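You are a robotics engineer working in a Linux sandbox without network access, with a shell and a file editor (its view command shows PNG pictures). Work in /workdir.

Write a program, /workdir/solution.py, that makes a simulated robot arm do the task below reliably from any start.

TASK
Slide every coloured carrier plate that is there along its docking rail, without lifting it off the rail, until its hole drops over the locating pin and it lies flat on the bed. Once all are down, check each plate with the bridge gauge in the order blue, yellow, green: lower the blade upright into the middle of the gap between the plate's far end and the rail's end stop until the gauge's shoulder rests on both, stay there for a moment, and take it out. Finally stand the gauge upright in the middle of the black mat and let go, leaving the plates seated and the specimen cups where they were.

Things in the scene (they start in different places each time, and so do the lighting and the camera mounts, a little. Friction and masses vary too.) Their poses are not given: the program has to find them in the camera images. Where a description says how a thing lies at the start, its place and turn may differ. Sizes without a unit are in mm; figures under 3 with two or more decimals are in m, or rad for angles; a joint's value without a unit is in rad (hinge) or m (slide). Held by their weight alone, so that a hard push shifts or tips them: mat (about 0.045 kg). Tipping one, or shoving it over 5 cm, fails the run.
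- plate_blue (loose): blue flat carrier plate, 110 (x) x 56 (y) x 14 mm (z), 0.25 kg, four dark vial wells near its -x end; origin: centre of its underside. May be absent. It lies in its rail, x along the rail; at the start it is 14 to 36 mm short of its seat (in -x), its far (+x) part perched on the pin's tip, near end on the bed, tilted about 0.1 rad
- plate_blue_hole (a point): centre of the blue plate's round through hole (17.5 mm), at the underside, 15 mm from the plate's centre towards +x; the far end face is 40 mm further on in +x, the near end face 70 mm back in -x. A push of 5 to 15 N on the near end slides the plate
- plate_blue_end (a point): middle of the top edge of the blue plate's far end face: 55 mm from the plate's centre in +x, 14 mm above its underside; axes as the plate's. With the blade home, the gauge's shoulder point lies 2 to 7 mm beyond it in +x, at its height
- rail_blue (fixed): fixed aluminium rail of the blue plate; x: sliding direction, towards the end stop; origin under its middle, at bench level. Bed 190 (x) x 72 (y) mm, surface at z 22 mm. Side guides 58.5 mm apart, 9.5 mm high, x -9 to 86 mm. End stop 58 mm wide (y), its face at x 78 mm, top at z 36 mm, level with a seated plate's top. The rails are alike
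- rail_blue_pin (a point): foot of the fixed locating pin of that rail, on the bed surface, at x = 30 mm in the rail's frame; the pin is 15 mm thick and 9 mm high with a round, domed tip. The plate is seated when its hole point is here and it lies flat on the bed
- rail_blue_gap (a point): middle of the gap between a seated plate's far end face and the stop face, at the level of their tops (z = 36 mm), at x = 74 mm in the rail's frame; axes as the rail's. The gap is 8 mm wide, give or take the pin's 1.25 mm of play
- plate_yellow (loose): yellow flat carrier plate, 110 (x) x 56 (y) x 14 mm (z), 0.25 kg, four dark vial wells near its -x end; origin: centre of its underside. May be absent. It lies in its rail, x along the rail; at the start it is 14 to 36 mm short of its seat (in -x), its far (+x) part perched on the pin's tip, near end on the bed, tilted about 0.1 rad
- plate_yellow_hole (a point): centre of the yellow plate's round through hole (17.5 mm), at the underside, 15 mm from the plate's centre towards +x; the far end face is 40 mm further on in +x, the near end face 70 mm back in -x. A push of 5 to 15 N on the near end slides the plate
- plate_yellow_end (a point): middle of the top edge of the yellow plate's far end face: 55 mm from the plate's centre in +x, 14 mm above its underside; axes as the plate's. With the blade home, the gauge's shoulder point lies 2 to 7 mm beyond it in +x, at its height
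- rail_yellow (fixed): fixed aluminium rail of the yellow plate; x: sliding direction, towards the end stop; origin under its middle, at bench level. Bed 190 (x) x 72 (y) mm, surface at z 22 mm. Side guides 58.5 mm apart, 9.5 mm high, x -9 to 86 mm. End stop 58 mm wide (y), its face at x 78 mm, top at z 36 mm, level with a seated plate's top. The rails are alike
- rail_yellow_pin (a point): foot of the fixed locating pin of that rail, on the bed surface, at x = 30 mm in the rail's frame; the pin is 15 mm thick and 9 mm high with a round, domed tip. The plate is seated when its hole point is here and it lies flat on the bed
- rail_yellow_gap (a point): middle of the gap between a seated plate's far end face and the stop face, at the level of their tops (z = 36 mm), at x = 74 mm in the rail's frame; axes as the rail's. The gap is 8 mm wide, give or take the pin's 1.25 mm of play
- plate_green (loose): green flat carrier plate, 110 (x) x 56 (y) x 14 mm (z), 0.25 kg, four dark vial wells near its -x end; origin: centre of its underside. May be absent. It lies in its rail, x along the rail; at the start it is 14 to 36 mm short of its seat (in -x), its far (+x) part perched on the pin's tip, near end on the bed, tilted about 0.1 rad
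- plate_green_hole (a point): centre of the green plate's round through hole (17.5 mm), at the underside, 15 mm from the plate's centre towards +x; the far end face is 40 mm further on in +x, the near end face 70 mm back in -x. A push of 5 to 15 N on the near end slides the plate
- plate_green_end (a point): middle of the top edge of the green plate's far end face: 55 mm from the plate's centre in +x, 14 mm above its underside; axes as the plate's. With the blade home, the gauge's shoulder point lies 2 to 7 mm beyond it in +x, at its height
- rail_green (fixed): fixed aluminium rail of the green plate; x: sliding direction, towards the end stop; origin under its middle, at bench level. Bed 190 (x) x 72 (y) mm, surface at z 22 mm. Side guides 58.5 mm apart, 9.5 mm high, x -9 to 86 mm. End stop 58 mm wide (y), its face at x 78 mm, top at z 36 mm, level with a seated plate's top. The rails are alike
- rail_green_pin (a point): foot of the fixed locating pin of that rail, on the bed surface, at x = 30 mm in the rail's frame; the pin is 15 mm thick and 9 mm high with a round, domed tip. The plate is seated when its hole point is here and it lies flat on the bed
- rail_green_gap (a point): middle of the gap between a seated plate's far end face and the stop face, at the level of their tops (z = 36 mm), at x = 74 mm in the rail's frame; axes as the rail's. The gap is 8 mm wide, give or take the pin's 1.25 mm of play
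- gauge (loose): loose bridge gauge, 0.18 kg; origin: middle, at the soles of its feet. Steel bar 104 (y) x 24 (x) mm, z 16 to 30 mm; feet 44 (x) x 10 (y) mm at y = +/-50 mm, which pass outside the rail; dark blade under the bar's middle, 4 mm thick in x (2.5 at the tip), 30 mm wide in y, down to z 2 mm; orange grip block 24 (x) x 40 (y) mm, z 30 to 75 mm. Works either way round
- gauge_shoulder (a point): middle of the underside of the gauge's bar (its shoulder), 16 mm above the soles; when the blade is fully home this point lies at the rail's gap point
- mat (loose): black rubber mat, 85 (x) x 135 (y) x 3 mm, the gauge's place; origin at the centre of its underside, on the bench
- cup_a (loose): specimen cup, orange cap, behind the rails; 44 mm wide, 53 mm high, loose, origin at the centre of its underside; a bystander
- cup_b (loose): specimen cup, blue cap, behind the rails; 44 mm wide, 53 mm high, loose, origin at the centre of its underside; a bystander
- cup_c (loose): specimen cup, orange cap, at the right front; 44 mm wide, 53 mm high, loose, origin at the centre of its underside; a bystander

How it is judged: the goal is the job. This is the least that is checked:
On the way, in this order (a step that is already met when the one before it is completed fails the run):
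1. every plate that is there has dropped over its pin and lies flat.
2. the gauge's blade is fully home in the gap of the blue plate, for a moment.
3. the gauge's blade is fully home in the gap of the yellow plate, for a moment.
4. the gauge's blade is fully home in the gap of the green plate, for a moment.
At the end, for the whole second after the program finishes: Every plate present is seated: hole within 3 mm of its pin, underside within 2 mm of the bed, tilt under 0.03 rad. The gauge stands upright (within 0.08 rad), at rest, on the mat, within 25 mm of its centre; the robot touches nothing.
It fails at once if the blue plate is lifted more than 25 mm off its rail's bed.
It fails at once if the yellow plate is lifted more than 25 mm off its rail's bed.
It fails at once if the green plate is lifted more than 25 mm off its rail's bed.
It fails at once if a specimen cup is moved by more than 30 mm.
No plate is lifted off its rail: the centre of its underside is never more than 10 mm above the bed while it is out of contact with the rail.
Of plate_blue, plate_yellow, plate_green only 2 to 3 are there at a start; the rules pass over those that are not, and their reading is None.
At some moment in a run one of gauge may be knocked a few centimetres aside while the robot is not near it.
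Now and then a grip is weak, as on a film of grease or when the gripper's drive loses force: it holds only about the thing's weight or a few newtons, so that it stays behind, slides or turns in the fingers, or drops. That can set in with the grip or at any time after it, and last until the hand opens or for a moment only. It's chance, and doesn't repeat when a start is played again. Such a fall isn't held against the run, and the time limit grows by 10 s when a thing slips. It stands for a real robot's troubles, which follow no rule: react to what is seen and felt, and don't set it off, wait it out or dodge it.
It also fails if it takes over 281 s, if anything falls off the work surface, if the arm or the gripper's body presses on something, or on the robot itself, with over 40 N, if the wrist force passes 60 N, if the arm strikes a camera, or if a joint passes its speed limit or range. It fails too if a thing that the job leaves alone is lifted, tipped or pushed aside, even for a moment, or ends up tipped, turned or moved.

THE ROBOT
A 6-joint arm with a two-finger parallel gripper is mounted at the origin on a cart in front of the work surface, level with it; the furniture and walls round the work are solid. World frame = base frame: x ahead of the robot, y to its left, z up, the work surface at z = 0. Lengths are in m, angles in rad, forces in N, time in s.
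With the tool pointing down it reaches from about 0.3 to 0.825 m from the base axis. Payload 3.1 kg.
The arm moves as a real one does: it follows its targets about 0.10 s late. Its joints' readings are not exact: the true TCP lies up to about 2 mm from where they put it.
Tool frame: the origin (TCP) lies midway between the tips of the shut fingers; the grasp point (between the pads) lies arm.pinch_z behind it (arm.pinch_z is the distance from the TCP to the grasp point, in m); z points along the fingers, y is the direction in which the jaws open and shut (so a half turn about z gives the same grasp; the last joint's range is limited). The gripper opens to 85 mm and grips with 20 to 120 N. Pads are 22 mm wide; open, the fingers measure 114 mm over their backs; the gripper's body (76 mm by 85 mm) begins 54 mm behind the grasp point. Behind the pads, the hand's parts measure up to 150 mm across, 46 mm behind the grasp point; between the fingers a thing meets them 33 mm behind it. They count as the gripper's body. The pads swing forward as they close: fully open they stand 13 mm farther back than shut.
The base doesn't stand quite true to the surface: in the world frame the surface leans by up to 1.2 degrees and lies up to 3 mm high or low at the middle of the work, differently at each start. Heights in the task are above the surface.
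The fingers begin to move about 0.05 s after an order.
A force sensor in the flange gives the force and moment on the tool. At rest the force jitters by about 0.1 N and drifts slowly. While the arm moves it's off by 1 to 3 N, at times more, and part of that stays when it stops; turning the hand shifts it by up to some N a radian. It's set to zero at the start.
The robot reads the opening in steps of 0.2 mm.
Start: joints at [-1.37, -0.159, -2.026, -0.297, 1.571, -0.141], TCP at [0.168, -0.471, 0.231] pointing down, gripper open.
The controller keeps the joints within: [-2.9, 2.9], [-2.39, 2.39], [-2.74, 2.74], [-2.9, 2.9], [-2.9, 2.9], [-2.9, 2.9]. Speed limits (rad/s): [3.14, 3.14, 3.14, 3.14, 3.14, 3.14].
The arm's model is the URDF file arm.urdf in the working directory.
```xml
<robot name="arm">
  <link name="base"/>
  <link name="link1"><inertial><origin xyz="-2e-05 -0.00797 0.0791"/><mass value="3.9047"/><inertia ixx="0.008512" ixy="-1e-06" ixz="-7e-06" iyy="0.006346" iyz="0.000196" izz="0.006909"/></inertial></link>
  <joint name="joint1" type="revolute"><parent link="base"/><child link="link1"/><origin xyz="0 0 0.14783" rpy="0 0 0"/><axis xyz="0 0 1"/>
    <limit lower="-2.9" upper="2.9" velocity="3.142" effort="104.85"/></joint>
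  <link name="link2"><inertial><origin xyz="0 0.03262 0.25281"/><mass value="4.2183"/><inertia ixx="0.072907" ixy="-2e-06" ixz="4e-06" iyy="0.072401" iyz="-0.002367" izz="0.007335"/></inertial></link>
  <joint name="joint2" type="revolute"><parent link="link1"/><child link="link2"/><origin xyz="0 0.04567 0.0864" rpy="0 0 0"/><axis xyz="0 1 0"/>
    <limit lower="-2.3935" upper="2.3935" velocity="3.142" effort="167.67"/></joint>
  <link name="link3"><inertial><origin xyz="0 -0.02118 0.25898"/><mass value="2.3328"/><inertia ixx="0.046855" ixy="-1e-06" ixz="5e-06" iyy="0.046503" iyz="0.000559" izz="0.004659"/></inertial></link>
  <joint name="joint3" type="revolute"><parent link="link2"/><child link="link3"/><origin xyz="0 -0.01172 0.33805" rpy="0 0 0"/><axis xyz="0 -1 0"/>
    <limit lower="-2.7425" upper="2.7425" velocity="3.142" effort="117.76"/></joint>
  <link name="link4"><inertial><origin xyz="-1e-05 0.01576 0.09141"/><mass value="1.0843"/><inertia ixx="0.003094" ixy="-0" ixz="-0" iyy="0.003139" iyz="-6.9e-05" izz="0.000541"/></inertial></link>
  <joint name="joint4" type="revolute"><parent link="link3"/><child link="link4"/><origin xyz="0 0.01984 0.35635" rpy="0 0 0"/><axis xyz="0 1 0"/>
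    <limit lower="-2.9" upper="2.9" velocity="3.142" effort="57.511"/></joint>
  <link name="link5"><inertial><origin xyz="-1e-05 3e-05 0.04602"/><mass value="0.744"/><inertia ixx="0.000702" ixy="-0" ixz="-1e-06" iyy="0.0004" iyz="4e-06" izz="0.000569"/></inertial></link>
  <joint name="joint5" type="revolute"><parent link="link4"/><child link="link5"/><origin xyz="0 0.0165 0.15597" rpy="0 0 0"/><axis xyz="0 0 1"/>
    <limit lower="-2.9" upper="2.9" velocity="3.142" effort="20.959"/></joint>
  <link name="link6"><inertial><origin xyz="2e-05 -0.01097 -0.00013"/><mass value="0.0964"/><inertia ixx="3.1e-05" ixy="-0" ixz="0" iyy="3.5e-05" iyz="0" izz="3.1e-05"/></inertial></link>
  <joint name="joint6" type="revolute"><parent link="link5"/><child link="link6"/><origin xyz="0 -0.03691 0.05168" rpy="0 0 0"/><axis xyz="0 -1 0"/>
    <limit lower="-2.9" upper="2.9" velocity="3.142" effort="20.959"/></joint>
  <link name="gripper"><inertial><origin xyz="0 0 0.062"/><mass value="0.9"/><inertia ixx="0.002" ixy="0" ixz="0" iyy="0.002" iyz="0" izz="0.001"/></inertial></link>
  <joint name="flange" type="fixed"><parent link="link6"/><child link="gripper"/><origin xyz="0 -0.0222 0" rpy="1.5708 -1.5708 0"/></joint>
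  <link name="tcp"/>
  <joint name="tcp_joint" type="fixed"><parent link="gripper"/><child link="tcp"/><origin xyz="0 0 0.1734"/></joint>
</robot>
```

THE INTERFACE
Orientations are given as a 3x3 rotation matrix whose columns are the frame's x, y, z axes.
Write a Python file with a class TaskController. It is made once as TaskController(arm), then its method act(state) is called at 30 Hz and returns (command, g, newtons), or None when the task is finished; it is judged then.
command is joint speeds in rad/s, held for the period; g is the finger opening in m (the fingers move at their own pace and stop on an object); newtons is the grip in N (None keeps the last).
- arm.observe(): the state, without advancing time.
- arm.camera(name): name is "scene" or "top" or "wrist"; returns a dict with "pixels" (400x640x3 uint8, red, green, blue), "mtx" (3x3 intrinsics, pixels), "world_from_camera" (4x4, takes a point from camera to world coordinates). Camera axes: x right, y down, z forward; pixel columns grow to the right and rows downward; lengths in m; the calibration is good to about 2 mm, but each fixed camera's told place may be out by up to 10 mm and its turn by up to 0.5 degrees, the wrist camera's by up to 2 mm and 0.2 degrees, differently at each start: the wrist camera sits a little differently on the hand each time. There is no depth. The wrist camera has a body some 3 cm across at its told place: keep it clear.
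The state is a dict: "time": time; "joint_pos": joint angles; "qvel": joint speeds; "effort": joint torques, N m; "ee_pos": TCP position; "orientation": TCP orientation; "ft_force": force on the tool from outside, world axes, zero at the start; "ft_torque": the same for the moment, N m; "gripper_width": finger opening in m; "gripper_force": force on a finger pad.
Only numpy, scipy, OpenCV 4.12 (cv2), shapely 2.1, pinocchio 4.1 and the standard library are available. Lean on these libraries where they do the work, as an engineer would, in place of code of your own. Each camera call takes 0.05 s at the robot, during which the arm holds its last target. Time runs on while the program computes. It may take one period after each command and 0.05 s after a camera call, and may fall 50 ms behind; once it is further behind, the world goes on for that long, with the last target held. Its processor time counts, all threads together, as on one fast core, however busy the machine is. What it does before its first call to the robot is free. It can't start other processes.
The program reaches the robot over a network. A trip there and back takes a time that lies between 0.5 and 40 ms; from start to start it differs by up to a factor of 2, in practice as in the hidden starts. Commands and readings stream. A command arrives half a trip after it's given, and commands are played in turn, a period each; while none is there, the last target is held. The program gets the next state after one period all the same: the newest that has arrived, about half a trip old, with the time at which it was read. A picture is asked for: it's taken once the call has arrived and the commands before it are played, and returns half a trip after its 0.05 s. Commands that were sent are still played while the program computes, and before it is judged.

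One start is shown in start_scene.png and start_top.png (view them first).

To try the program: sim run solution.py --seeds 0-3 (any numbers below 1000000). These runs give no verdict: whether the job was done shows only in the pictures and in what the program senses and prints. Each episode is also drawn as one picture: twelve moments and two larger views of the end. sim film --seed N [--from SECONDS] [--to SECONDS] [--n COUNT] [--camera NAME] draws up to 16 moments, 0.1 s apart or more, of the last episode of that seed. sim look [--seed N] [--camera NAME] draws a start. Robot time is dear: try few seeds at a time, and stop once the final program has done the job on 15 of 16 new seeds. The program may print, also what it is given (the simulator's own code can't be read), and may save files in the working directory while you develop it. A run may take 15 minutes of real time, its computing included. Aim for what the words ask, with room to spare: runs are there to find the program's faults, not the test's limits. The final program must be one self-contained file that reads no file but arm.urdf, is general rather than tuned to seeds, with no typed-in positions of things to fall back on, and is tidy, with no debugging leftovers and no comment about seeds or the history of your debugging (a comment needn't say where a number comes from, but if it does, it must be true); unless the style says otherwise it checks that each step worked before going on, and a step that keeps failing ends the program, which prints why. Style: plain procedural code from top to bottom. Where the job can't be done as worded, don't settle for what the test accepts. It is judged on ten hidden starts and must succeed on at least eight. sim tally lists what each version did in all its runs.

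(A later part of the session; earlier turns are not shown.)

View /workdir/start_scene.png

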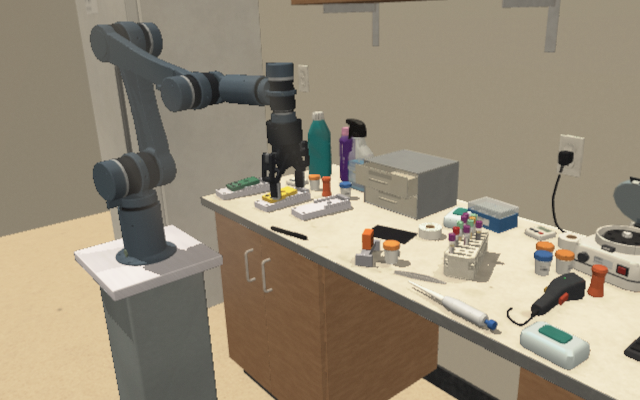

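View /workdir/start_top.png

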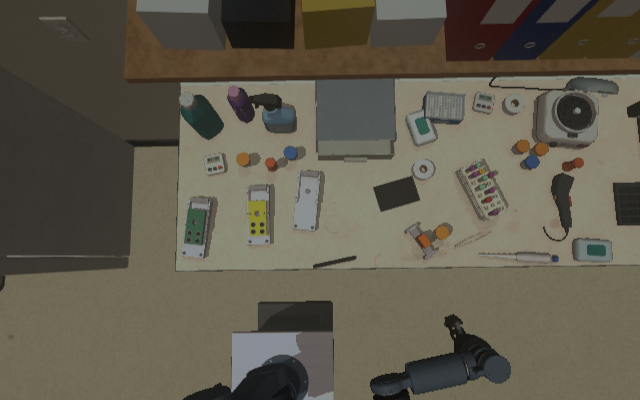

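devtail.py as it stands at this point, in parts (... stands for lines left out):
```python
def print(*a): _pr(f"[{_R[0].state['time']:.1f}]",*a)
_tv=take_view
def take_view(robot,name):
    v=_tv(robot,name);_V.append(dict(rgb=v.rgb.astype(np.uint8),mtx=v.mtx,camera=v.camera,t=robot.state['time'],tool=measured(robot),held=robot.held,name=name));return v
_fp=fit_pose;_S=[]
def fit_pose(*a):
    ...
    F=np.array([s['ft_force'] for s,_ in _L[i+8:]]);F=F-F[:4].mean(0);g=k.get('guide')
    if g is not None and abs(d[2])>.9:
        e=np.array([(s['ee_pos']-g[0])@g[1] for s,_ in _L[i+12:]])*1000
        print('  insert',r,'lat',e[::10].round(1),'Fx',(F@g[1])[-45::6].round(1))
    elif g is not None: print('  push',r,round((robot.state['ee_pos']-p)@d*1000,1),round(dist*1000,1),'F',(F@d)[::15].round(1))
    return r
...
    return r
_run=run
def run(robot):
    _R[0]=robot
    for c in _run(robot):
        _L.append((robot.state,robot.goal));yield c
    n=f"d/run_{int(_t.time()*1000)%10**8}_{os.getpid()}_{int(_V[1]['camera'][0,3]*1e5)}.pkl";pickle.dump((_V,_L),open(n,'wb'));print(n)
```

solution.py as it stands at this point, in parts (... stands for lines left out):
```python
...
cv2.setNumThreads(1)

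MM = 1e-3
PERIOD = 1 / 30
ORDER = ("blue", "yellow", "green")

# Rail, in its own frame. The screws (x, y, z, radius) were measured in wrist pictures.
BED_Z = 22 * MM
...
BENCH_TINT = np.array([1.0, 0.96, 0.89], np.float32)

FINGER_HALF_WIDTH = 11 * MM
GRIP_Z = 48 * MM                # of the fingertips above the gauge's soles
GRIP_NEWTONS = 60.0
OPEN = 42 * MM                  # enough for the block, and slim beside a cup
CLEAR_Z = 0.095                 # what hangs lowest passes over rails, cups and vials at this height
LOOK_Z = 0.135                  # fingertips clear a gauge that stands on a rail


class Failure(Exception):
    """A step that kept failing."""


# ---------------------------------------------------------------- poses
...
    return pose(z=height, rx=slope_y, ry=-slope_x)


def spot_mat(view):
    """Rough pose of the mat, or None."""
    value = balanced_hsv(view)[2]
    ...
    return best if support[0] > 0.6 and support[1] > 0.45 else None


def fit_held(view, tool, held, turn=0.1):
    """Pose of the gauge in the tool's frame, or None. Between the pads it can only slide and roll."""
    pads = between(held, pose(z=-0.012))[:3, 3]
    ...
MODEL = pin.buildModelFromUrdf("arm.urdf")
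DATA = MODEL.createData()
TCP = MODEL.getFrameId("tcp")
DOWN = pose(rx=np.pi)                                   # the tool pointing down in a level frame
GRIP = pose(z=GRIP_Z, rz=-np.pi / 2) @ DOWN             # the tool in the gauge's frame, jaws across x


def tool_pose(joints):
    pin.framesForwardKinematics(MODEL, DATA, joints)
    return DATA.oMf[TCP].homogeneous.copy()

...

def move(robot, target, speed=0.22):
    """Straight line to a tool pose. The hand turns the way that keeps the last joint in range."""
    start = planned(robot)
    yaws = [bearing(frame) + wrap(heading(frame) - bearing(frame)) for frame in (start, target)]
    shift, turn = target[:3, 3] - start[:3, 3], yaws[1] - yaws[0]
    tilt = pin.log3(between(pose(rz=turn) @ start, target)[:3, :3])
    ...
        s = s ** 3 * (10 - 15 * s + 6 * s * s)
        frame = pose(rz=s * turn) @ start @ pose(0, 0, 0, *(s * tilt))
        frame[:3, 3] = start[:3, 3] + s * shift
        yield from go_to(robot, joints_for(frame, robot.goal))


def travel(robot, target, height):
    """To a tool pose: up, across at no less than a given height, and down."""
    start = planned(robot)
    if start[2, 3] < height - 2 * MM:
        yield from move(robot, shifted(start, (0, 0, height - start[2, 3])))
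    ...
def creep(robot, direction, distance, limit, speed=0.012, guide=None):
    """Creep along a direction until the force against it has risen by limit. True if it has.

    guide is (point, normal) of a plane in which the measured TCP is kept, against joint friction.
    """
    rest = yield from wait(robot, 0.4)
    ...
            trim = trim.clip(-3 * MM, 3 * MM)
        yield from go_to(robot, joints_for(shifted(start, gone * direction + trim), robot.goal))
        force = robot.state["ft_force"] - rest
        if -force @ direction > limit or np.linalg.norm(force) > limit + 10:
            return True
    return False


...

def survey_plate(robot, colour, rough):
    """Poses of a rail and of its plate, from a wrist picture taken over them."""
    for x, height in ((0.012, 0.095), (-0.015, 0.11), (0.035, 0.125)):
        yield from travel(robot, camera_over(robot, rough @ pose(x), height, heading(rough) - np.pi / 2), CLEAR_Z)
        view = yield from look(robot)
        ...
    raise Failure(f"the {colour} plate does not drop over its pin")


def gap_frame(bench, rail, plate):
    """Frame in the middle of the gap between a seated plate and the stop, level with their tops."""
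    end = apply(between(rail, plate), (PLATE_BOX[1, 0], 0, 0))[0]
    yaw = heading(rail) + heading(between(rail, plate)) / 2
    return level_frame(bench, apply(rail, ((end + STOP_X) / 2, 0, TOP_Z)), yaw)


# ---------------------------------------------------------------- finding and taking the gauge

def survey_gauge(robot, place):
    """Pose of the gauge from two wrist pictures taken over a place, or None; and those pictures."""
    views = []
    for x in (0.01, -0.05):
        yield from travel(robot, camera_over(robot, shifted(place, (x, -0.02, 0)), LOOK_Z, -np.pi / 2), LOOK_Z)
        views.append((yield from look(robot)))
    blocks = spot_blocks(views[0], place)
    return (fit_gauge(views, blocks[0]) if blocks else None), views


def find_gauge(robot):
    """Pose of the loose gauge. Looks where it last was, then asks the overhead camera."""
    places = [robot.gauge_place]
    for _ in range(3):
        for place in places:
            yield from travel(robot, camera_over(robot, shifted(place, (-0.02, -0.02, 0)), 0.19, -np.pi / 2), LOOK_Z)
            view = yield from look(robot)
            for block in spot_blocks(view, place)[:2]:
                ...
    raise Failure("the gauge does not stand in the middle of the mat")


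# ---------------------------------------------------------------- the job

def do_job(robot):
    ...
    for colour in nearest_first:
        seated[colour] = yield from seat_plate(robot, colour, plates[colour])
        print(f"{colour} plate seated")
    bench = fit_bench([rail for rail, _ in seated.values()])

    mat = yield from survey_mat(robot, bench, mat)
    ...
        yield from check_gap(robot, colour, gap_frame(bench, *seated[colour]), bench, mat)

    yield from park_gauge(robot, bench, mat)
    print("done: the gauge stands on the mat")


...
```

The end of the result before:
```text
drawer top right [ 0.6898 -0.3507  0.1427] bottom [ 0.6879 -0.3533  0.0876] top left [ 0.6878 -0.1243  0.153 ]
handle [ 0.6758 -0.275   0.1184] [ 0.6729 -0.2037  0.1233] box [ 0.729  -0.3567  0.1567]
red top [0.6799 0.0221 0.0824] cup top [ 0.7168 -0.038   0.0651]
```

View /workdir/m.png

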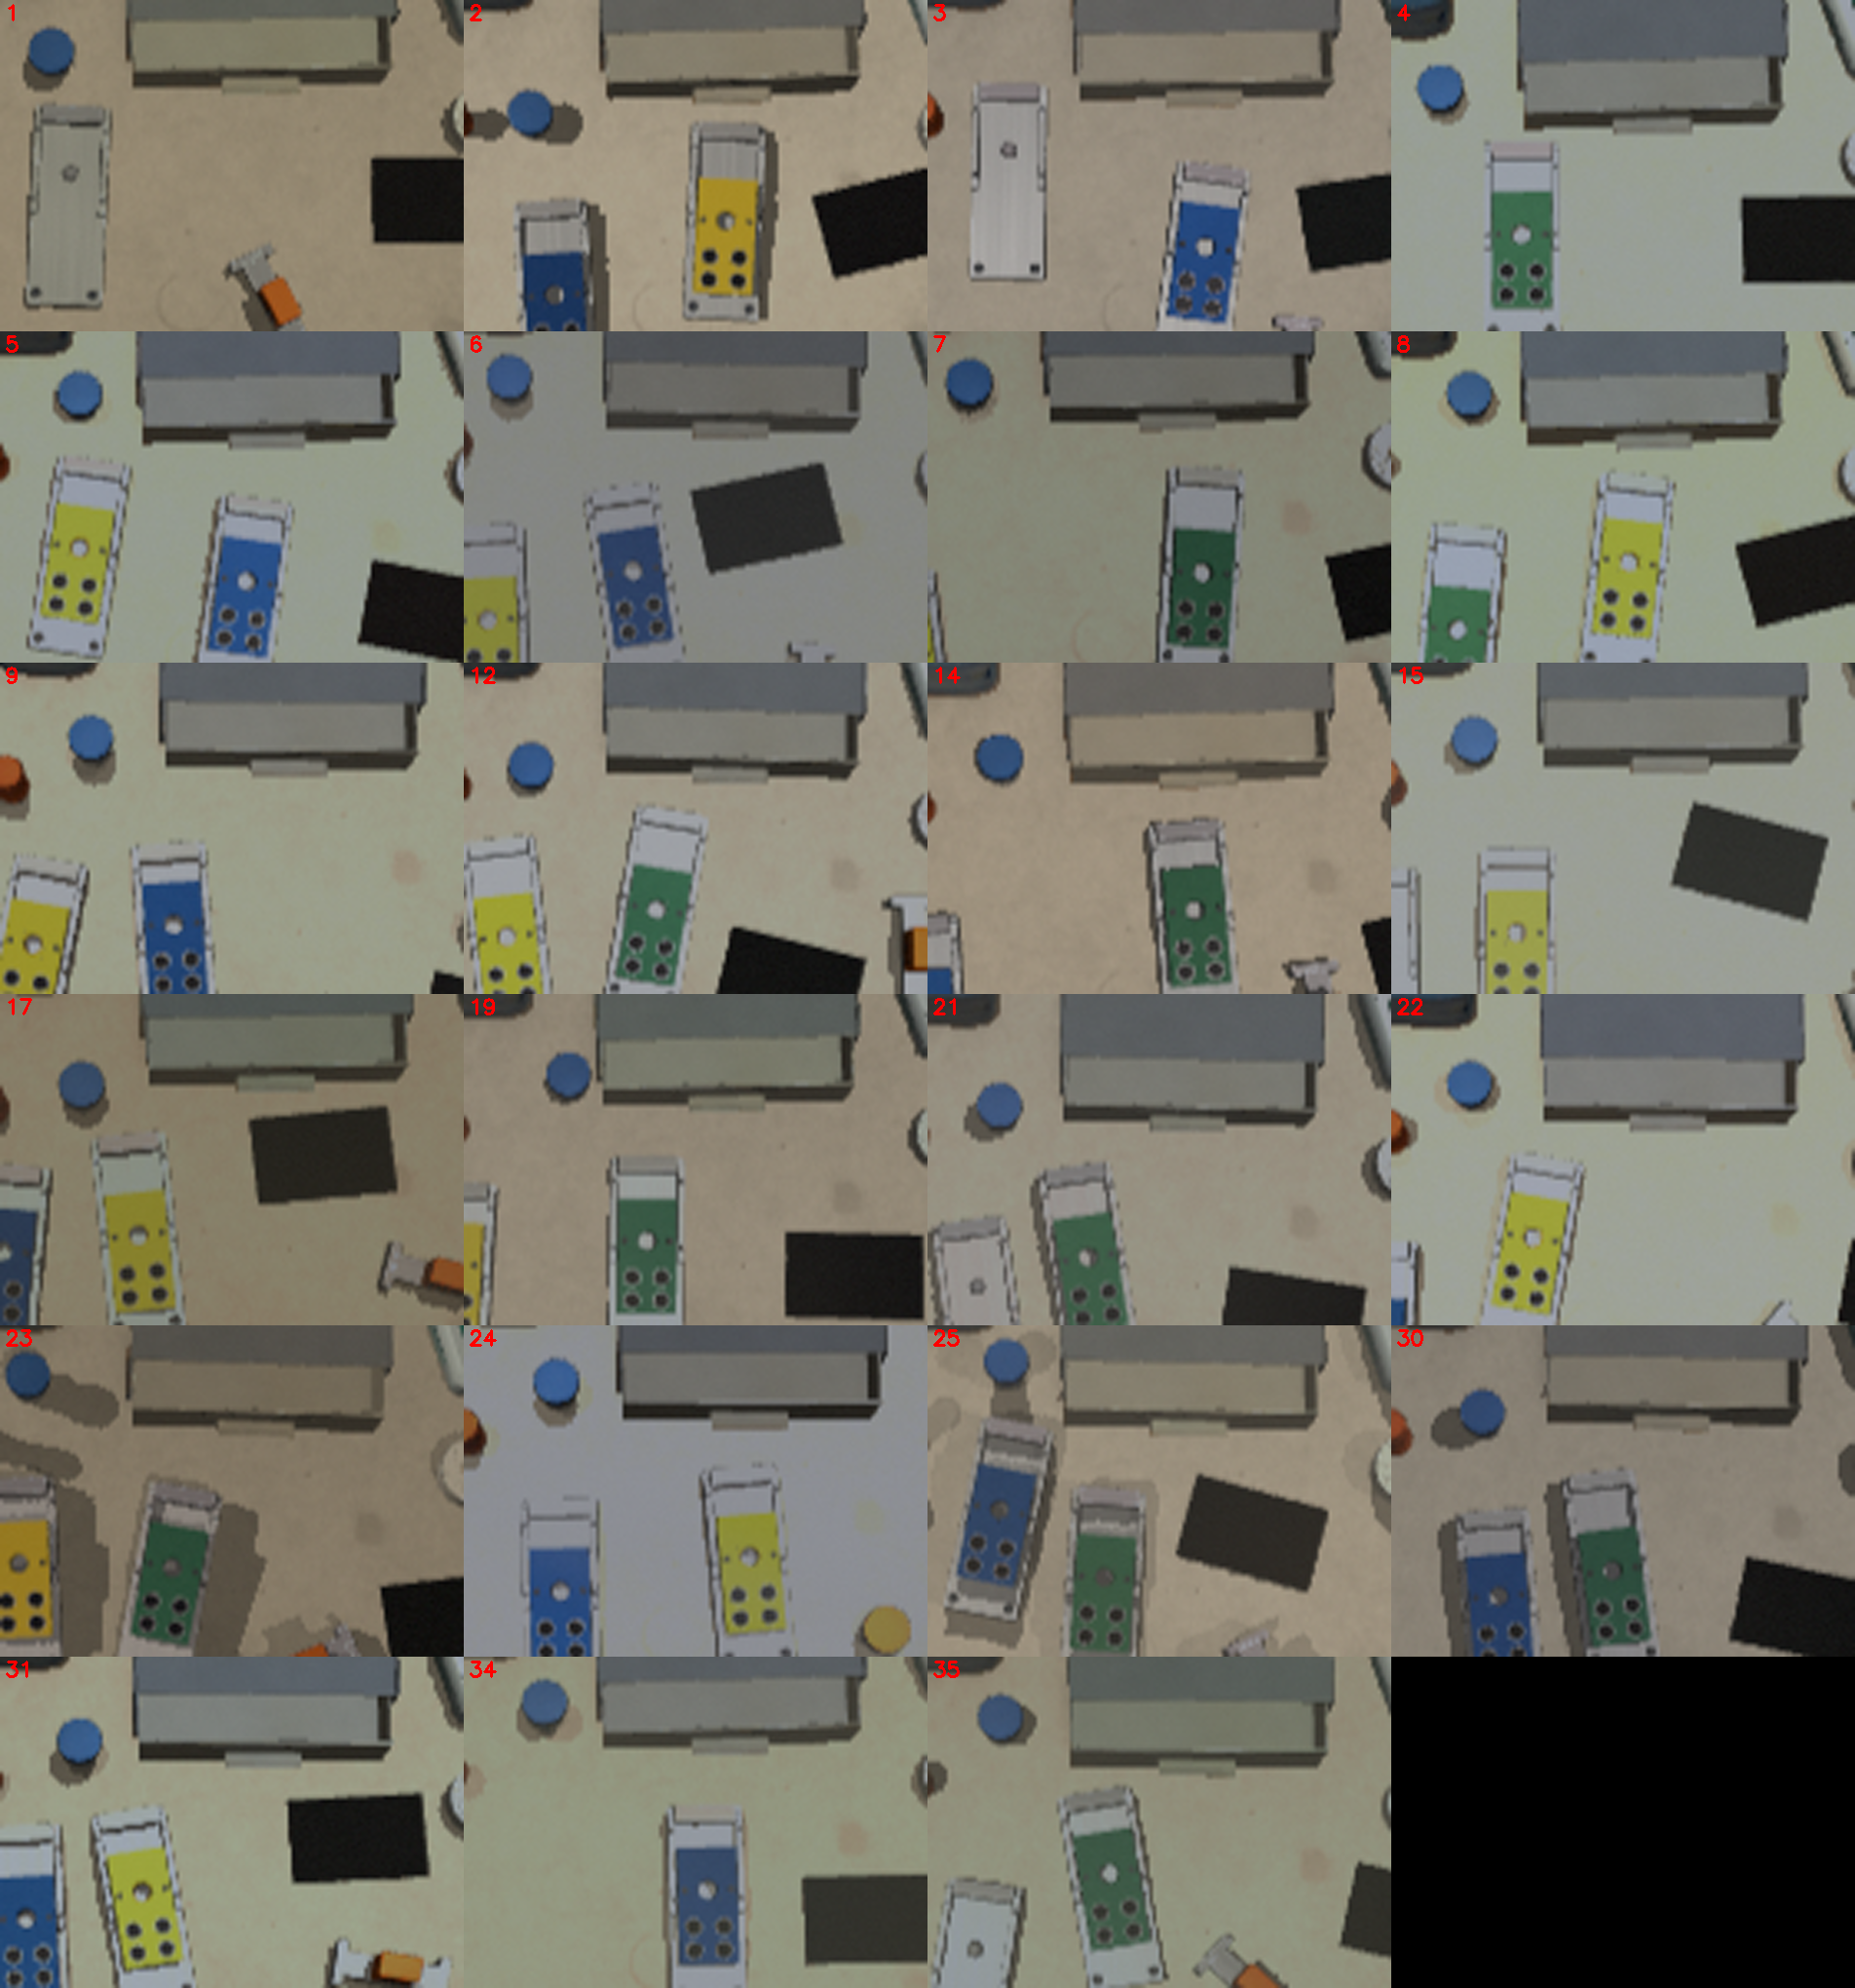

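```bash
cd /workdir; python - <<'E'
s=open('solution.py').read()
def rep(a,b):
    global s
    assert s.count(a)==1,(a,s.count(a));s=s.replace(a,b)
def cut(a,b,new):
    global s
    i=s.index(a);j=s.index(b,i);s=s[:i]+new+s[j:]
cut('GRIP_Z = 48','\n\nclass Failure','''GRIP_NEWTONS = 60.0
OPEN = 58 * MM                  # clears the block, and keeps the fingers within the gauge's outline
CLEAR_Z = 0.095                 # what hangs lowest passes over rails, cups and vials at this height
LOOK_Z = 0.135                  # fingertips clear a gauge that stands on a rail
RISE = BLADE_DEPTH + 8 * MM     # of the gauge from home, to have the blade clear of the plate
STAND_BACK = 50 * MM            # the gauge comes down and goes up this far short of a gap
''')
rep('''DOWN = pose(rx=np.pi)                                   # the tool pointing down in a level frame
GRIP = pose(z=GRIP_Z, rz=-np.pi / 2) @ DOWN             # the tool in the gauge's frame, jaws across x
''','''DOWN = pose(rx=np.pi)           # the tool pointing down in a level frame

# The tool in the gauge's frame. The jaws close across y and the hand leans back, which keeps it
# away from whatever stands or overhangs just beyond a rail's stop.
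GRIP = pose(z=60 * MM, ry=-0.2) @ DOWN @ pose(z=12 * MM)
''')
cut('def fit_held','\n\n# ------','''def fit_held(view, tool, held):
    """Pose of the gauge in the tool's frame, or None. Between the pads it can only slide and pitch."""
    pads = between(held, pose(z=-0.012))[:3, 3]
    for slips in ([(0, 0)], product((0.008, 0, -0.008, -0.016, -0.024), (-0.3, -0.15, 0, 0.15, 0.3))):
        guesses = [tool @ held @ pose(z=drop) @ pose(*pads, ry=pitch) @ pose(*-pads) for drop, pitch in slips]
        gauge, support = max((fit_pose([view], gauge_model, guess, (5, 2, 5), (0.004, 0.05, 0.004), (8, 5, 3, 2, 2))
                              for guess in guesses), key=lambda fit: fit[1].sum())
        if support[0] > 0.7 and support[1] > 0.3:
            return between(tool, gauge)
    return None
''')
rep('''def spot_mat(view):''','''def gap_frame(bench, rail, plate):
    """Frame in the middle of the gap between a seated plate and the stop, level with their tops."""
    end = apply(between(rail, plate), (PLATE_BOX[1, 0], 0, 0))[0]
    yaw = heading(rail) + heading(between(rail, plate)) / 2
    return level_frame(bench, apply(rail, ((end + STOP_X) / 2, 0, TOP_Z)), yaw)


def refit_gap(view, colour, rail, plate):
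    """Rail and plate, corrected from a picture of their far ends; as given if those cannot be made out."""
    def far_end(view, frame):
        points, tangents, kind = outline_edges(view, frame, corners(PLATE_BOX), colour)
        return [(points[points[:, 0] > 0.025], tangents[points[:, 0] > 0.025], kind)]

    def far_screws(view, frame):
        return [disc_edges(GUIDE_SCREWS[2:])]

    new_plate, support = fit_pose([view], far_end, plate, (4, 4, 0.05), 0.001, (10, 6, 3, 2))
    if support[0] < 0.6:
        return rail, plate
    moved_rail = shifted(rail, new_plate[:3, 3] - plate[:3, 3])
    new_rail, support = fit_pose([view], far_screws, moved_rail, (2, 2, 0.05), 0.001, (3, 2, 1.5))
    return (new_rail if support[0] > 0.6 else moved_rail), new_plate


def spot_mat(view):''')
i=s.rindex('def gap_frame');j=s.index('# ------',i);s=s[:i]+s[j:]
rep('''        yield from go_to(robot, joints_for(frame, robot.goal))
''','''        yield from go_to(robot, joints_for(frame, robot.goal))
        if np.linalg.norm(robot.state["ft_force"]) > load + 30:
            raise Failure("the hand has run into something")
''')
rep('''    start = planned(robot)
    yaws =''','''    start, load = planned(robot), np.linalg.norm(robot.state["ft_force"])
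    yaws =''')
rep('''    guide is (point''','''    On contact the orders that the arm has yet to follow are taken back, so the force stays near limit.
    guide is (point''')
rep('''limit + 10:
            return True''','''limit + 10:
            yield from go_to(robot, joints_for(shifted(planned(robot), -LAG * speed * direction), robot.goal))
            return True''')
rep('PERIOD = 1 / 30\n','PERIOD = 1 / 30\nLAG = 0.1                       # s by which the arm follows its targets\n')
cut('def handy','\n\n# ------','''def facing_away(frame, grip):
    """Of a frame and its half turn, the one for which the tool at grip has its camera on the far side."""
    return max((frame, frame @ pose(rz=np.pi)), key=lambda way: np.cos(heading(way @ grip)))
''')
rep("(-0.015, 0.11), (0.035, 0.125)","(-0.015, 0.11), (0.005, 0.13)")
cut('def survey_gauge','# ---------------------------------------------------------------- the job','''def look_at(robot, place, height, side=0.0):
    """Wrist picture that has a place ahead of the fingers."""
    yield from travel(robot, camera_over(robot, shifted(place, (0.03, side, 0)), height, 0.0), LOOK_Z)
    return (yield from look(robot))


def survey_gauge(robot, place):
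    """Pose of the gauge whose block is at a place, from two wrist pictures, or None."""
    views = []
    for side in (-0.03, 0.03):
        views.append((yield from look_at(robot, place, LOOK_Z, side)))
    blocks = spot_blocks(views[0], place)
    return fit_gauge(views, blocks[0]) if blocks else None


def find_gauge(robot):
    """Pose of the loose gauge. Looks where it last was, then asks the overhead camera."""
    places = [robot.gauge_place]
    for _ in range(3):
        for place in places:
            view = yield from look_at(robot, place, 0.19)
            for block in spot_blocks(view, place)[:3]:
                gauge = fit_gauge([view], block)
                if gauge is not None:
                    gauge = yield from survey_gauge(robot, gauge @ pose(*BLOCK_CENTRE))
                if gauge is not None:
                    robot.gauge_place = gauge @ pose(*BLOCK_CENTRE)
                    return gauge
        yield from travel(robot, robot.home, robot.home[2, 3])
        yield from settle(robot)
        places = [block.frame for block in spot_blocks(take_view(robot, "top"))[:2]]
    raise Failure("cannot find the gauge")


def close_on(robot, tool, opening):
    """Come in along the fingers to a tool pose and close. True if something is between the pads."""
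    robot.opening = opening
    yield from travel(robot, tool @ pose(z=-0.04), LOOK_Z)
    yield from settle(robot)
    if (yield from creep(robot, tool[:3, 2], 0.04, 6, speed=0.025)):
        yield from move(robot, measured(robot) @ pose(z=-2 * MM))
    yield from wait(robot, 0.2)
    yield from set_fingers(robot, 0.0)
    return not fingers_empty(robot)


def let_go(robot):
    """Open the fingers and draw them back."""
    robot.held = None
    yield from set_fingers(robot, OPEN)
    yield from move(robot, planned(robot) @ pose(z=-0.05))


def set_down(robot, drop):
    """Lower the held gauge, by drop at the most, until it stands, and let go."""
    if not fingers_empty(robot):
        yield from creep(robot, -robot.bench[:3, 2], drop, 3.5)
    yield from let_go(robot)


def holding_at(robot, gauge):
    """Tool pose that has the held gauge at a pose."""
    return gauge @ np.linalg.inv(robot.held)


def carry(robot, target):
    """Take the held gauge up and across until it hangs above a pose. Returns the pose it hangs at."""
    above = shifted(target, (0, 0, CLEAR_Z - target[2, 3]))
    tool = holding_at(robot, above)
    yield from travel(robot, tool, tool[2, 3])
    return above


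def return_to_mat(robot):
    """Put a gauge that is held in a doubtful way down on the mat, by feel."""
    if not fingers_empty(robot):
        yield from carry(robot, facing_away(robot.mat @ pose(), np.linalg.inv(robot.held)) @ MAT_STAND_BACK)
    yield from set_down(robot, CLEAR_Z + 0.02)


def stand_up(robot, gauge):
    """Pick up a toppled gauge with the hand tilted halfway, and stand it on the mat."""
    up = gauge[2, :3]
    if abs(up[0]) > abs(up[1]):
        tip, opening = pose(ry=np.arctan2(up[0], up[2]) / 2), OPEN
    else:
        tip, opening = pose(rx=-np.arctan2(up[1], up[2]) / 2) @ pose(rz=np.pi / 2), OPEN - 16 * MM
    tool = facing_away(gauge @ pose(*BLOCK_CENTRE) @ tip, DOWN) @ DOWN
    if (yield from close_on(robot, tool, opening)):
        robot.held = between(measured(robot), gauge)
        yield from move(robot, shifted(planned(robot), (0, 0, 0.1)))
    yield from return_to_mat(robot)


def grip_gauge(robot):
    """Find the gauge and close the fingers on its block. Sets robot.held if that worked."""
    robot.opening = OPEN
    gauge = yield from find_gauge(robot)
    tilt = lean(between(robot.bench, gauge))
    if tilt > 0.65:
        print("the gauge has toppled: standing it up")
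        yield from stand_up(robot, gauge)
        return
    if tilt < 0.05:
        gauge = level_frame(robot.bench, apply(gauge, BLOCK_CENTRE), heading(gauge)) @ pose(*-BLOCK_CENTRE)
    gauge = facing_away(gauge, GRIP)
    if (yield from close_on(robot, gauge @ GRIP, OPEN)):
        short = between(gauge @ GRIP, measured(robot))[2, 3]
        robot.held = fit_held(take_view(robot, "wrist"), measured(robot), pose(z=-short) @ np.linalg.inv(GRIP))
    if robot.held is None:
        print("missed the gauge")
        yield from let_go(robot)


def check_grip(robot, view):
    """Judge the grip from a wrist picture, "firm", "slipped" or "lost", and update robot.held."""
    held = None if fingers_empty(robot) else fit_held(view, measured(robot), robot.held)
    if held is None:
        print("lost hold of the gauge")
        return "lost"
    change = between(robot.held, held)
    if np.linalg.norm(apply(change, BLOCK_CENTRE) - BLOCK_CENTRE) < 2.5 * MM and lean(change) < 0.04:
        return "firm"
    print("the gauge has slipped in the fingers")
    robot.held = held
    return "slipped"


def raise_gauge(robot):
    """Raise the gauge a little. If it does not come along, put it back and let go, for a new grip."""
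    yield from move(robot, shifted(planned(robot), RISE * robot.bench[:3, 2]), speed=0.022)
    grip = check_grip(robot, (yield from look(robot)))
    if grip == "lost":
        yield from return_to_mat(robot)
    elif grip == "slipped":
        yield from set_down(robot, RISE)


def take_gauge(robot):
    """Have the gauge firmly in the fingers and clear of what it stood on."""
    for _ in range(6):
        if robot.held is not None:
            return
        yield from grip_gauge(robot)
        if robot.held is not None:
            yield from raise_gauge(robot)
        if robot.held is not None and any(apart(planned(robot), gap) < 0.02 for gap in robot.gaps):
            yield from move(robot, pose(-STAND_BACK) @ planned(robot))
    if robot.held is None:
        raise Failure("cannot get a firm grip on the gauge")


def steady_at(robot, target):
    """Bring the held gauge to a nearby pose, making up for slips. Returns a picture, or None if it is lost."""
    for _ in range(4):
        yield from move(robot, holding_at(robot, target))
        view = yield from look(robot)
        grip = check_grip(robot, view)
        if grip == "firm":
            return view
        if grip == "lost":
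            break
    yield from return_to_mat(robot)
    return None


def bring_gauge(robot, target):
    """Carry the held gauge to a pose. Returns a picture from there, or None if it is lost."""
    above = yield from carry(robot, target)
    if (yield from steady_at(robot, above)) is None:
        return None
    return (yield from steady_at(robot, target))


# ---------------------------------------------------------------- checking a gap, parking the gauge

def gauge_gap(robot, colour, rail, plate):
    """Lower the blade into a gap until the shoulder rests, stay, and take it out. True if it was home."""
    home = gap_frame(robot.bench, rail, plate) @ pose(z=-SHOULDER_Z)
    view = yield from bring_gauge(robot, home @ pose(-STAND_BACK, 0, RISE))
    if view is None:
        return False
    home = gap_frame(robot.bench, *refit_gap(view, colour, rail, plate)) @ pose(z=-SHOULDER_Z)
    if (yield from steady_at(robot, home @ pose(z=RISE))) is None:
        return False

    guide = holding_at(robot, home)[:3, 3], home[:3, 0]
    pressed = yield from creep(robot, -home[:3, 2], RISE + 5 * MM, 4, speed=0.008, guide=guide)
    yield from wait(robot, 1.0)
    grip = check_grip(robot, take_view(robot, "wrist"))
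    error = between(home, measured(robot) @ robot.held)
    is_home = grip != "lost" and (np.abs(error[:3, 3]) < np.array([2, 5, 2.5]) * MM).all() and lean(error) < 0.04

    if is_home and (grip == "slipped" or not pressed):
        print("the grip is weak: leaving the gauge in the gap to grip it anew")
        yield from let_go(robot)
        yield from take_gauge(robot)
        return True
    yield from raise_gauge(robot)
    if robot.held is not None:
        yield from move(robot, shifted(planned(robot), -STAND_BACK * home[:3, 0]))
    return is_home


def check_plate(robot, colour, rail, plate):
    for _ in range(4):
        yield from take_gauge(robot)
        if (yield from gauge_gap(robot, colour, rail, plate)):
            return
    raise Failure(f"the blade does not go home in the gap of the {colour} plate")


def survey_mat(robot, rough):
    """Frame in the middle of the mat's top, from a wrist picture."""
    for height in (0.16, 0.19):
        view = yield from look_at(robot, rough, height)
        seen = spot_mat(view)
        if seen is not None and apart(seen, rough) < 0.06:
            rough = seen
        x, y, _ = between(robot.bench, rough)[:3, 3]
        guess = level_frame(robot.bench, apply(robot.bench, (x, y, 0)), heading(rough))
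        mat, support = fit_pose([view], mat_model, guess, (10, 10, 1), (0.001, 0.001, 0.1), (12, 8, 4, 2))
        if support[0] > 0.4:
            return facing_away(mat, pose()) @ pose(z=MAT_BOX[1, 2])
    raise Failure("cannot make out the mat")


def park_gauge(robot):
    """Stand the gauge in the middle of the mat, and see that it stands there."""
    for _ in range(4):
        yield from take_gauge(robot)
        above = robot.mat @ pose(z=0.01)
        if (yield from bring_gauge(robot, above @ MAT_STAND_BACK)) is not None:
            yield from move(robot, holding_at(robot, above))
            yield from set_down(robot, 0.016)
        robot.mat = yield from survey_mat(robot, robot.mat)
        gauge = yield from find_gauge(robot)
        if apart(gauge, robot.mat) < 10 * MM and lean(between(robot.mat, gauge)) < 0.06:
            return
    raise Failure("the gauge does not stand in the middle of the mat")


''')
rep("facing_away(robot.mat @ pose(), np.linalg.inv(robot.held)) @ MAT_STAND_BACK","facing_away(robot.mat @ pose(-MAT_STAND_BACK), np.linalg.inv(robot.held))")
rep("above @ MAT_STAND_BACK","above @ pose(-MAT_STAND_BACK)")
rep("short of a gap\n","short of a gap\nMAT_STAND_BACK = 20 * MM        # and this far short of the mat's middle\n")
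cut("    bench = fit_bench(","    print(\"done",'''    robot.bench = fit_bench([rail for rail, _ in seated.values()])
    robot.gaps = [gap_frame(robot.bench, *parts) for parts in seated.values()]

    robot.mat = yield from survey_mat(robot, mat)
    for colour in plates:
        yield from check_plate(robot, colour, *seated[colour])
        print(f"{colour} plate checked")

    yield from park_gauge(robot)
''')
open('solution.py','w').write(s)
s=open('devtail.py').read()
cut("_lg=lower","_run=run",'''_wrap('refit_gap',lambda r,v,c,rail,plate:print('refit',len(_V)-1,[s[1].round(2) for s in _S],sh(between(rail,r[0]))[:2],sh(between(plate,r[1]))[:2],'gap',round(78-55-between(*r)[0,3]*1000,2)))
''')
rep("name=name));return v","name=name));pickle.dump(_V[-1],_F);_F.flush();return v")
rep("_V=[];","_N=f'd/run_{int(_t.time()*1000)%10**8}_{os.getpid()}';_F=open(_N+'.v','wb');_V=[];")
cut('    n=f"d/run','\n',"    pickle.dump(_L,open(_N+'.l','wb'))")
rep("    _R[0]=robot\n","    _R[0]=robot;print(_N)\n")
rep("        print('  insert',r,'lat',e[::10].round(1),'Fx',(F@g[1])[-45::6].round(1))","""        f0=np.mean([s['ft_force'] for s,_ in _L[i+8:i+12]],0);f=yield from wait(robot,.4)
        print('  insert',r,'lat',e[::10].round(1),'Fx',(F@g[1])[-55::8].round(1),'rest',(f-f0).round(1),(between(pose(*g[0],rz=np.arctan2(g[1][1],g[1][0])),measured(robot))[:3,3]*1000).round(1))""")
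open('devtail.py','w').write(s)
E
cat solution.py devtail.py > dev.py; sim run dev.py --seeds 4; sim run dev.py --seeds 2
```

```text
seed 4: ran (130.24 s, 7.62 s of it while the program computed)
  peaks (forces smoothed over 0.04 s; joint_speed as a share of its limit): {'wrist_N': 18.22, 'joint_speed': 0.65}
  printed:
    [0.0] d/run_26957810_2084
    [4.5] rail 2 [ 587.053 -115.974   -0.36     0.003    0.004   -0.021] [1. 1.] plate [-10.444  -0.046  25.666  -0.003  -0.083  -0.   ]
    [11.7]   push False 28.2 28.7 F [-0.2  0.6 -1.4 -1.1 -1.2 -0.1]
    [13.5]   push True 7.0 11.0 F [-0.   0.2 -0.5 -7. ]
    [16.4] rail 3 [ 586.878 -116.232   -0.513   -0.001    0.005   -0.022] [1. 1.] plate [16.097  0.214 20.71   0.001  0.001  0.004]
    [16.4] green plate seated
    [18.1] rail 4 [513.804  54.32    0.057   0.      0.003   0.138] [0.98 1.  ] plate [-5.706  0.071 26.321  0.009 -0.088  0.   ]
    [24.8]   push False 23.5 24.0 F [-0.  -0.6 -1.3 -1.2 -0.4]
    [26.6]   push True 7.0 11.0 F [-0.  -0.   0.1 -6.4]
    [29.4] rail 5 [513.78   54.256   0.359   0.003   0.004   0.138] [1. 1.] plate [15.937  0.76  20.47  -0.001  0.006  0.008]
    [29.4] yellow plate seated
    [30.9] rail 6 [491.966 171.683  -0.321  -0.005   0.006   0.042] [1. 1.] plate [-13.192   0.1    25.876   0.015  -0.074  -0.001]
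    [38.2]   push False 31.0 31.3 F [ 0.   0.  -1.  -0.2 -0.7 -0.6]
    [39.9]   push True 6.4 11.0 F [-0.1 -0.1 -0.8]
    [42.8] rail 7 [491.926 171.651  -0.219   0.002   0.007   0.042] [1. 1.] plate [16.035  0.238 20.855 -0.004  0.005  0.002]
    [42.8] blue plate seated
    [42.8] bench [ 0.     0.     2.872 -0.     0.006  0.   ]
    [48.3] gauge 9 6 [ 429.917 -314.162   -6.394   -0.049   -0.049    1.988] [0.86 0.8 ]
    [50.7] gauge 11 42 [ 426.494 -314.801    3.209    0.013    0.006    1.995] [0.71 0.88]
    [57.0] held 12 1 [-0.042 -0.966 -0.82  -0.001  0.013  0.   ] [0.98 0.74]
    [58.6] held 13 1 [-0.192 -0.91  -0.921 -0.     0.016  0.001] [0.98 0.71]
    [62.2] held 14 1 [-0.03  -1.396  0.412 -0.004  0.021  0.002] [0.92 0.75]
    [63.3] held 15 1 [ 0.12  -1.033 -0.599 -0.002  0.006  0.   ] [0.96 0.67]
    [63.3] refit 15 [array([1.]), array([1.])] [2.017 0.368] [1.483 0.588] gap 7.38
    [64.4] held 16 1 [ 0.181 -0.856 -0.854 -0.001  0.003  0.   ] [0.96 0.69]
    [68.1]   insert True lat [-0.2 -0.8  0.4  1.2 -0.7 -0.6 -0.5 -0.4 -0.2] Fx [-0.1  0.  -0.1 -0.3  0.4 -0.   0.1] rest [-0.6 -0.2  2.6] [0.8 0.1 0.2]
    [69.1] held 17 1 [-0.48  -1.013 -0.774 -0.001  0.013  0.001] [0.73 0.71]
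    [70.6] held 18 1 [ 0.133 -1.02  -0.673 -0.001  0.005  0.   ] [0.94 0.72]
    [71.2] blue plate checked
    [73.3] held 19 1 [-0.171 -0.743 -0.34   0.001  0.018  0.001] [1.   0.66]
    [74.4] held 20 1 [ 0.172 -0.853 -0.342 -0.     0.007  0.001] [0.92 0.7 ]
    [74.4] refit 20 [array([0.87]), array([1.])] [2.002 0.443] [1.555 0.314] gap 7.21
    [75.5] held 21 1 [ 0.039 -0.979 -0.771 -0.001  0.013 -0.   ] [0.88 0.72]
    [79.3]   insert True lat [-0.1 -0.6  0.6  0.7 -0.7 -0.6 -0.5 -0.3 -0.2] Fx [-0.3 -0.3  0.6  0.1  0.5  0.7 -0.1] rest [-0.6 -0.   5.4] [ 1.1  0.1 -0.5]
    [80.3] held 22 26 [-0.615 -0.986 -1.132 -0.001  0.031  0.002] [0.81 0.7 ]
    [82.5] held 23 1 [ 0.09  -0.988 -0.674 -0.001  0.012 -0.   ] [0.83 0.7 ]
    [83.1] yellow plate checked
    [85.3] held 24 1 [-0.489 -0.915 -0.886 -0.001  0.02   0.   ] [0.98 0.72]
    [86.4] held 25 1 [ 0.072 -0.94  -0.858 -0.001  0.005  0.001] [0.96 0.69]
    [86.4] refit 25 [array([1.]), array([1.])] [2.05  0.411] [1.665 0.605] gap 7.17
    [87.5] held 26 1 [ 0.171 -1.101 -0.542 -0.002  0.006  0.   ] [0.83 0.48]
    [91.3]   insert True lat [-0.1 -0.7  0.4  1.1 -0.6 -0.6 -0.6 -0.6  0.1] Fx [0.3 0.2 0.4 0.6 0.  0.9 0.4] rest [-3.8  1.2  5.7] [ 1.3 -0.   0.1]
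    [92.3] held 27 26 NONE [0.667 0.439]
    [92.3] lost hold of the gauge
    [94.3] held 28 1 [ 0.182 -0.981 -0.718 -0.001  0.004  0.001] [0.83 0.48]
    [96.4] held 29 1 [-0.467 -0.892 -0.734 -0.     0.02   0.001] [1.   0.73]
    [97.5] held 30 1 [ 0.07  -0.995 -0.918 -0.001  0.005  0.001] [0.96 0.68]
    [97.5] refit 30 [array([1.]), array([1.])] [1.942 0.372] [1.465 0.539] gap 7.26
    [98.6] held 31 1 [ 0.108 -1.001 -0.773 -0.001  0.005  0.   ] [0.85 0.48]
    [102.4]   insert True lat [-0.1 -0.6  0.4  1.2 -0.6 -0.6 -0.6 -0.6  0.3] Fx [0.2 0.8 0.9 0.5 0.5 0.2 0.1] rest [-3.3  1.1  6.4] [ 1.4 -0.3  0.1]
    [103.4] held 32 26 [-3.216 -0.874 -0.722 -0.     0.053  0.   ] [0.74 0.37]
    [105.6] held 33 1 [ 0.319 -0.974 -0.751 -0.001  0.002  0.001] [0.88 0.45]
    [106.2] green plate checked
    [108.7] held 34 1 [ 0.061 -0.802 -1.096 -0.     0.012  0.   ] [0.98 0.71]
    [109.9] held 35 1 [-2.692 -0.891 -0.749 -0.001  0.052  0.   ] [0.94 0.7 ]
    [115.0] gauge 37 42 [ 569.062 -403.69   -18.808   -0.128    0.227   -0.003] [1.   0.52]
    [118.1] gauge 39 42 NONE [0.903 0.677]
    [118.1] gauge 39 42 NONE [0.6   0.706]
    [125.3] gauge 41 6 [ 585.452 -395.824    4.183    0.013    0.01    -0.013] [0.86 1.  ]
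    [127.7] gauge 43 42 [ 585.013 -396.207    2.685    0.004    0.009   -0.013] [0.65 0.87]
    [127.7] done: the gauge stands on the mat
seed 4 drawn, picture: /workdir/pics/film_5_4.png
1 run
seed 2: ran (101.08 s, 1.9 s of it while the program computed)
  peaks (forces smoothed over 0.04 s; joint_speed as a share of its limit): {'wrist_N': 23.0, 'joint_speed': 0.66}
  printed:
    [0.0] d/run_27185399_2104
    [4.3] rail 2 [ 571.506 -231.205   -3.884    0.007   -0.007   -0.081] [1. 1.] plate [-17.317  -0.324  25.58   -0.001  -0.071  -0.001]
    [12.3]   push False 34.7 35.4 F [ 0.2 -0.1 -1.1 -0.8 -0.9 -1.  -0. ]
    [14.3]   push True 7.6 11.0 F [-0.1 -0.  -0.8 -0.4]
    [17.2] rail 3 [ 571.43  -231.335   -3.86     0.004   -0.004   -0.081] [1. 1.] plate [16.091 -0.09  20.989  0.003 -0.01   0.01 ]
    [17.2] yellow plate seated
    [18.9] rail 4 [499.951 -65.148  -1.479   0.005  -0.005   0.036] [1. 1.] plate [-12.2    -0.268  25.138   0.     -0.083   0.002]
    [26.5]   push False 30.1 30.4 F [-0.1 -0.  -1.  -0.9 -0.6 -0.6]
    [28.4]   push True 7.1 11.0 F [-0.   0.3  0.3 -2.1]
    [31.3] rail 5 [499.811 -65.193  -1.571   0.007  -0.006   0.037] [1. 1.] plate [16.135 -0.337 20.597 -0.004 -0.007  0.018]
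    [31.3] blue plate seated
    [33.0] rail 6 [459.987 118.365   1.006   0.007  -0.004  -0.025] [1. 1.] plate [-14.422  -0.255  25.43   -0.005  -0.085   0.003]
    [40.8]   push False 32.2 32.7 F [-0.  -0.9 -1.1 -1.1 -1.6 -0.7]
    [42.6]   push True 7.2 11.0 F [ 0.   0.6  0.  -5.2]
    [45.5] rail 7 [459.934 118.353   0.952   0.008  -0.002  -0.024] [1. 1.] plate [16.038 -0.369 20.619 -0.003 -0.016 -0.004]
    [45.5] green plate seated
    [45.5] bench [ 0.     0.    -2.727  0.015 -0.004 -0.   ]
    [50.6] gauge 9 42 [ 455.323 -411.816  -31.678    0.171   -0.011   -0.505] [0.85 0.75]
    [53.5] gauge 11 6 [ 451.575 -416.186   -7.55     0.004   -0.023    2.63 ] [0.92 0.82]
    [58.1] held 12 1 [-1.28  -1.411  0.082 -0.002  0.015 -0.002] [1.   0.79]
    [59.7] held 13 1 [-1.219 -1.492 -0.06  -0.002  0.013 -0.001] [0.98 0.79]
    [62.7] held 14 1 [-1.211 -1.276  0.076 -0.001  0.014 -0.001] [0.92 0.84]
    [63.8] held 15 1 [-0.966 -1.137  0.954  0.     0.01  -0.   ] [0.84 0.78]
    [63.8] refit 15 [array([1.]), array([1.])] [ 0.659 -1.907] [ 0.061 -1.878] gap 7.32
    [64.9] held 16 1 [-1.096 -1.398 -0.286 -0.001  0.004 -0.   ] [0.82 0.78]
    [68.8]   insert True lat [-0.1 -0.6  0.5  1.1 -0.7 -0.6 -0.6 -0.5 -0.3] Fx [-0.2 -0.  -0.3  0.5 -0.5  0.4  0.1] rest [-4.5  0.8  6.7] [ 1.2 -0.3 -0.5]
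    [69.8] held 17 26 [-13.457  -1.145   2.279  -0.      0.187  -0.002] [0.89 0.52]
    [69.8] the gauge has slipped in the fingers
    [72.0] held 18 1 [-15.206  -1.243   2.302  -0.      0.212  -0.002] [0.91 0.49]
    [74.4] held 19 1 [-15.321  -1.24    2.252  -0.      0.219  -0.001] [0.86 0.47]
    [75.5] held 20 1 [-15.352  -1.291   1.757  -0.001   0.21   -0.002] [0.86 0.48]
    [75.5] refit 20 [array([0.95]), array([1.])] [ 0.852 -1.98 ] [ 0.306 -2.048] gap 7.27
    [76.6] held 21 1 [-13.621  -1.235   1.383  -0.      0.184  -0.003] [0.91 0.45]
    [78.8]   insert True lat [ 0.  -0.6 -0.1  0.2  0.6] Fx [-0.1  0.1  0.9  0.8  0.4  0.7] rest [ 0.1 -0.2  6.2] [ 0.8 -0.5 13.2]
    [79.8] held 22 1 [-14.57   -1.238   1.746  -0.      0.199  -0.001] [0.95 0.42]
    [81.4] held 23 1 [-14.667  -1.247   2.086  -0.      0.203  -0.001] [0.93 0.53]
    [83.4] held 24 1 [-15.428  -1.285   1.796  -0.001   0.218  -0.002] [0.86 0.48]
    [84.5] held 25 1 [-13.656  -1.191   1.703  -0.      0.186  -0.002] [0.84 0.48]
    [84.5] refit 25 [array([0.92]), array([1.])] [ 0.782 -2.042] [ 0.303 -2.05 ] gap 7.2
    [85.6] held 26 1 [-15.251  -1.254   2.198  -0.      0.212  -0.002] [0.95 0.49]
    [87.7]   insert True lat [-0.2 -0.8 -0.   0.1] Fx [0.2 0.4 1.1 0.5 1.  0.1] rest [-0.1  0.1  4.3] [ 0.7 -0.4 13.2]
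    [88.7] held 27 1 [-13.74   -1.21    1.305  -0.      0.185  -0.003] [0.93 0.5 ]
    [90.3] held 28 1 [-13.685  -1.25    1.217  -0.      0.184  -0.002] [0.86 0.5 ]
    [92.2] held 29 1 [-15.357  -1.266   1.893  -0.001   0.217  -0.002] [0.86 0.51]
    [93.3] held 30 1 [-13.721  -1.292   1.343  -0.001   0.185  -0.003] [0.77 0.5 ]
    [93.3] refit 30 [array([0.92]), array([1.])] [ 0.768 -1.955] [ 0.294 -1.918] gap 7.2
    [94.4] held 31 1 [-15.194  -1.19    2.468   0.      0.212  -0.002] [0.95 0.46]
    [96.6]   insert True lat [-0.2 -0.8 -0.   0.1] Fx [-0.1  0.3  0.1  0.2 -0.1 -0.5] rest [-0.1 -0.2  4.1] [ 0.7 -0.2 13.2]
    [97.6] held 32 1 [-13.639  -1.267   1.564  -0.001   0.185  -0.002] [0.95 0.52]
    [99.2] held 33 1 [-13.706  -1.274   1.329  -0.      0.185  -0.002] [0.93 0.49]
    [99.8] stopped: the blade does not go home in the gap of the blue plate
seed 2 drawn, picture: /workdir/pics/film_6_2.png
1 run
```

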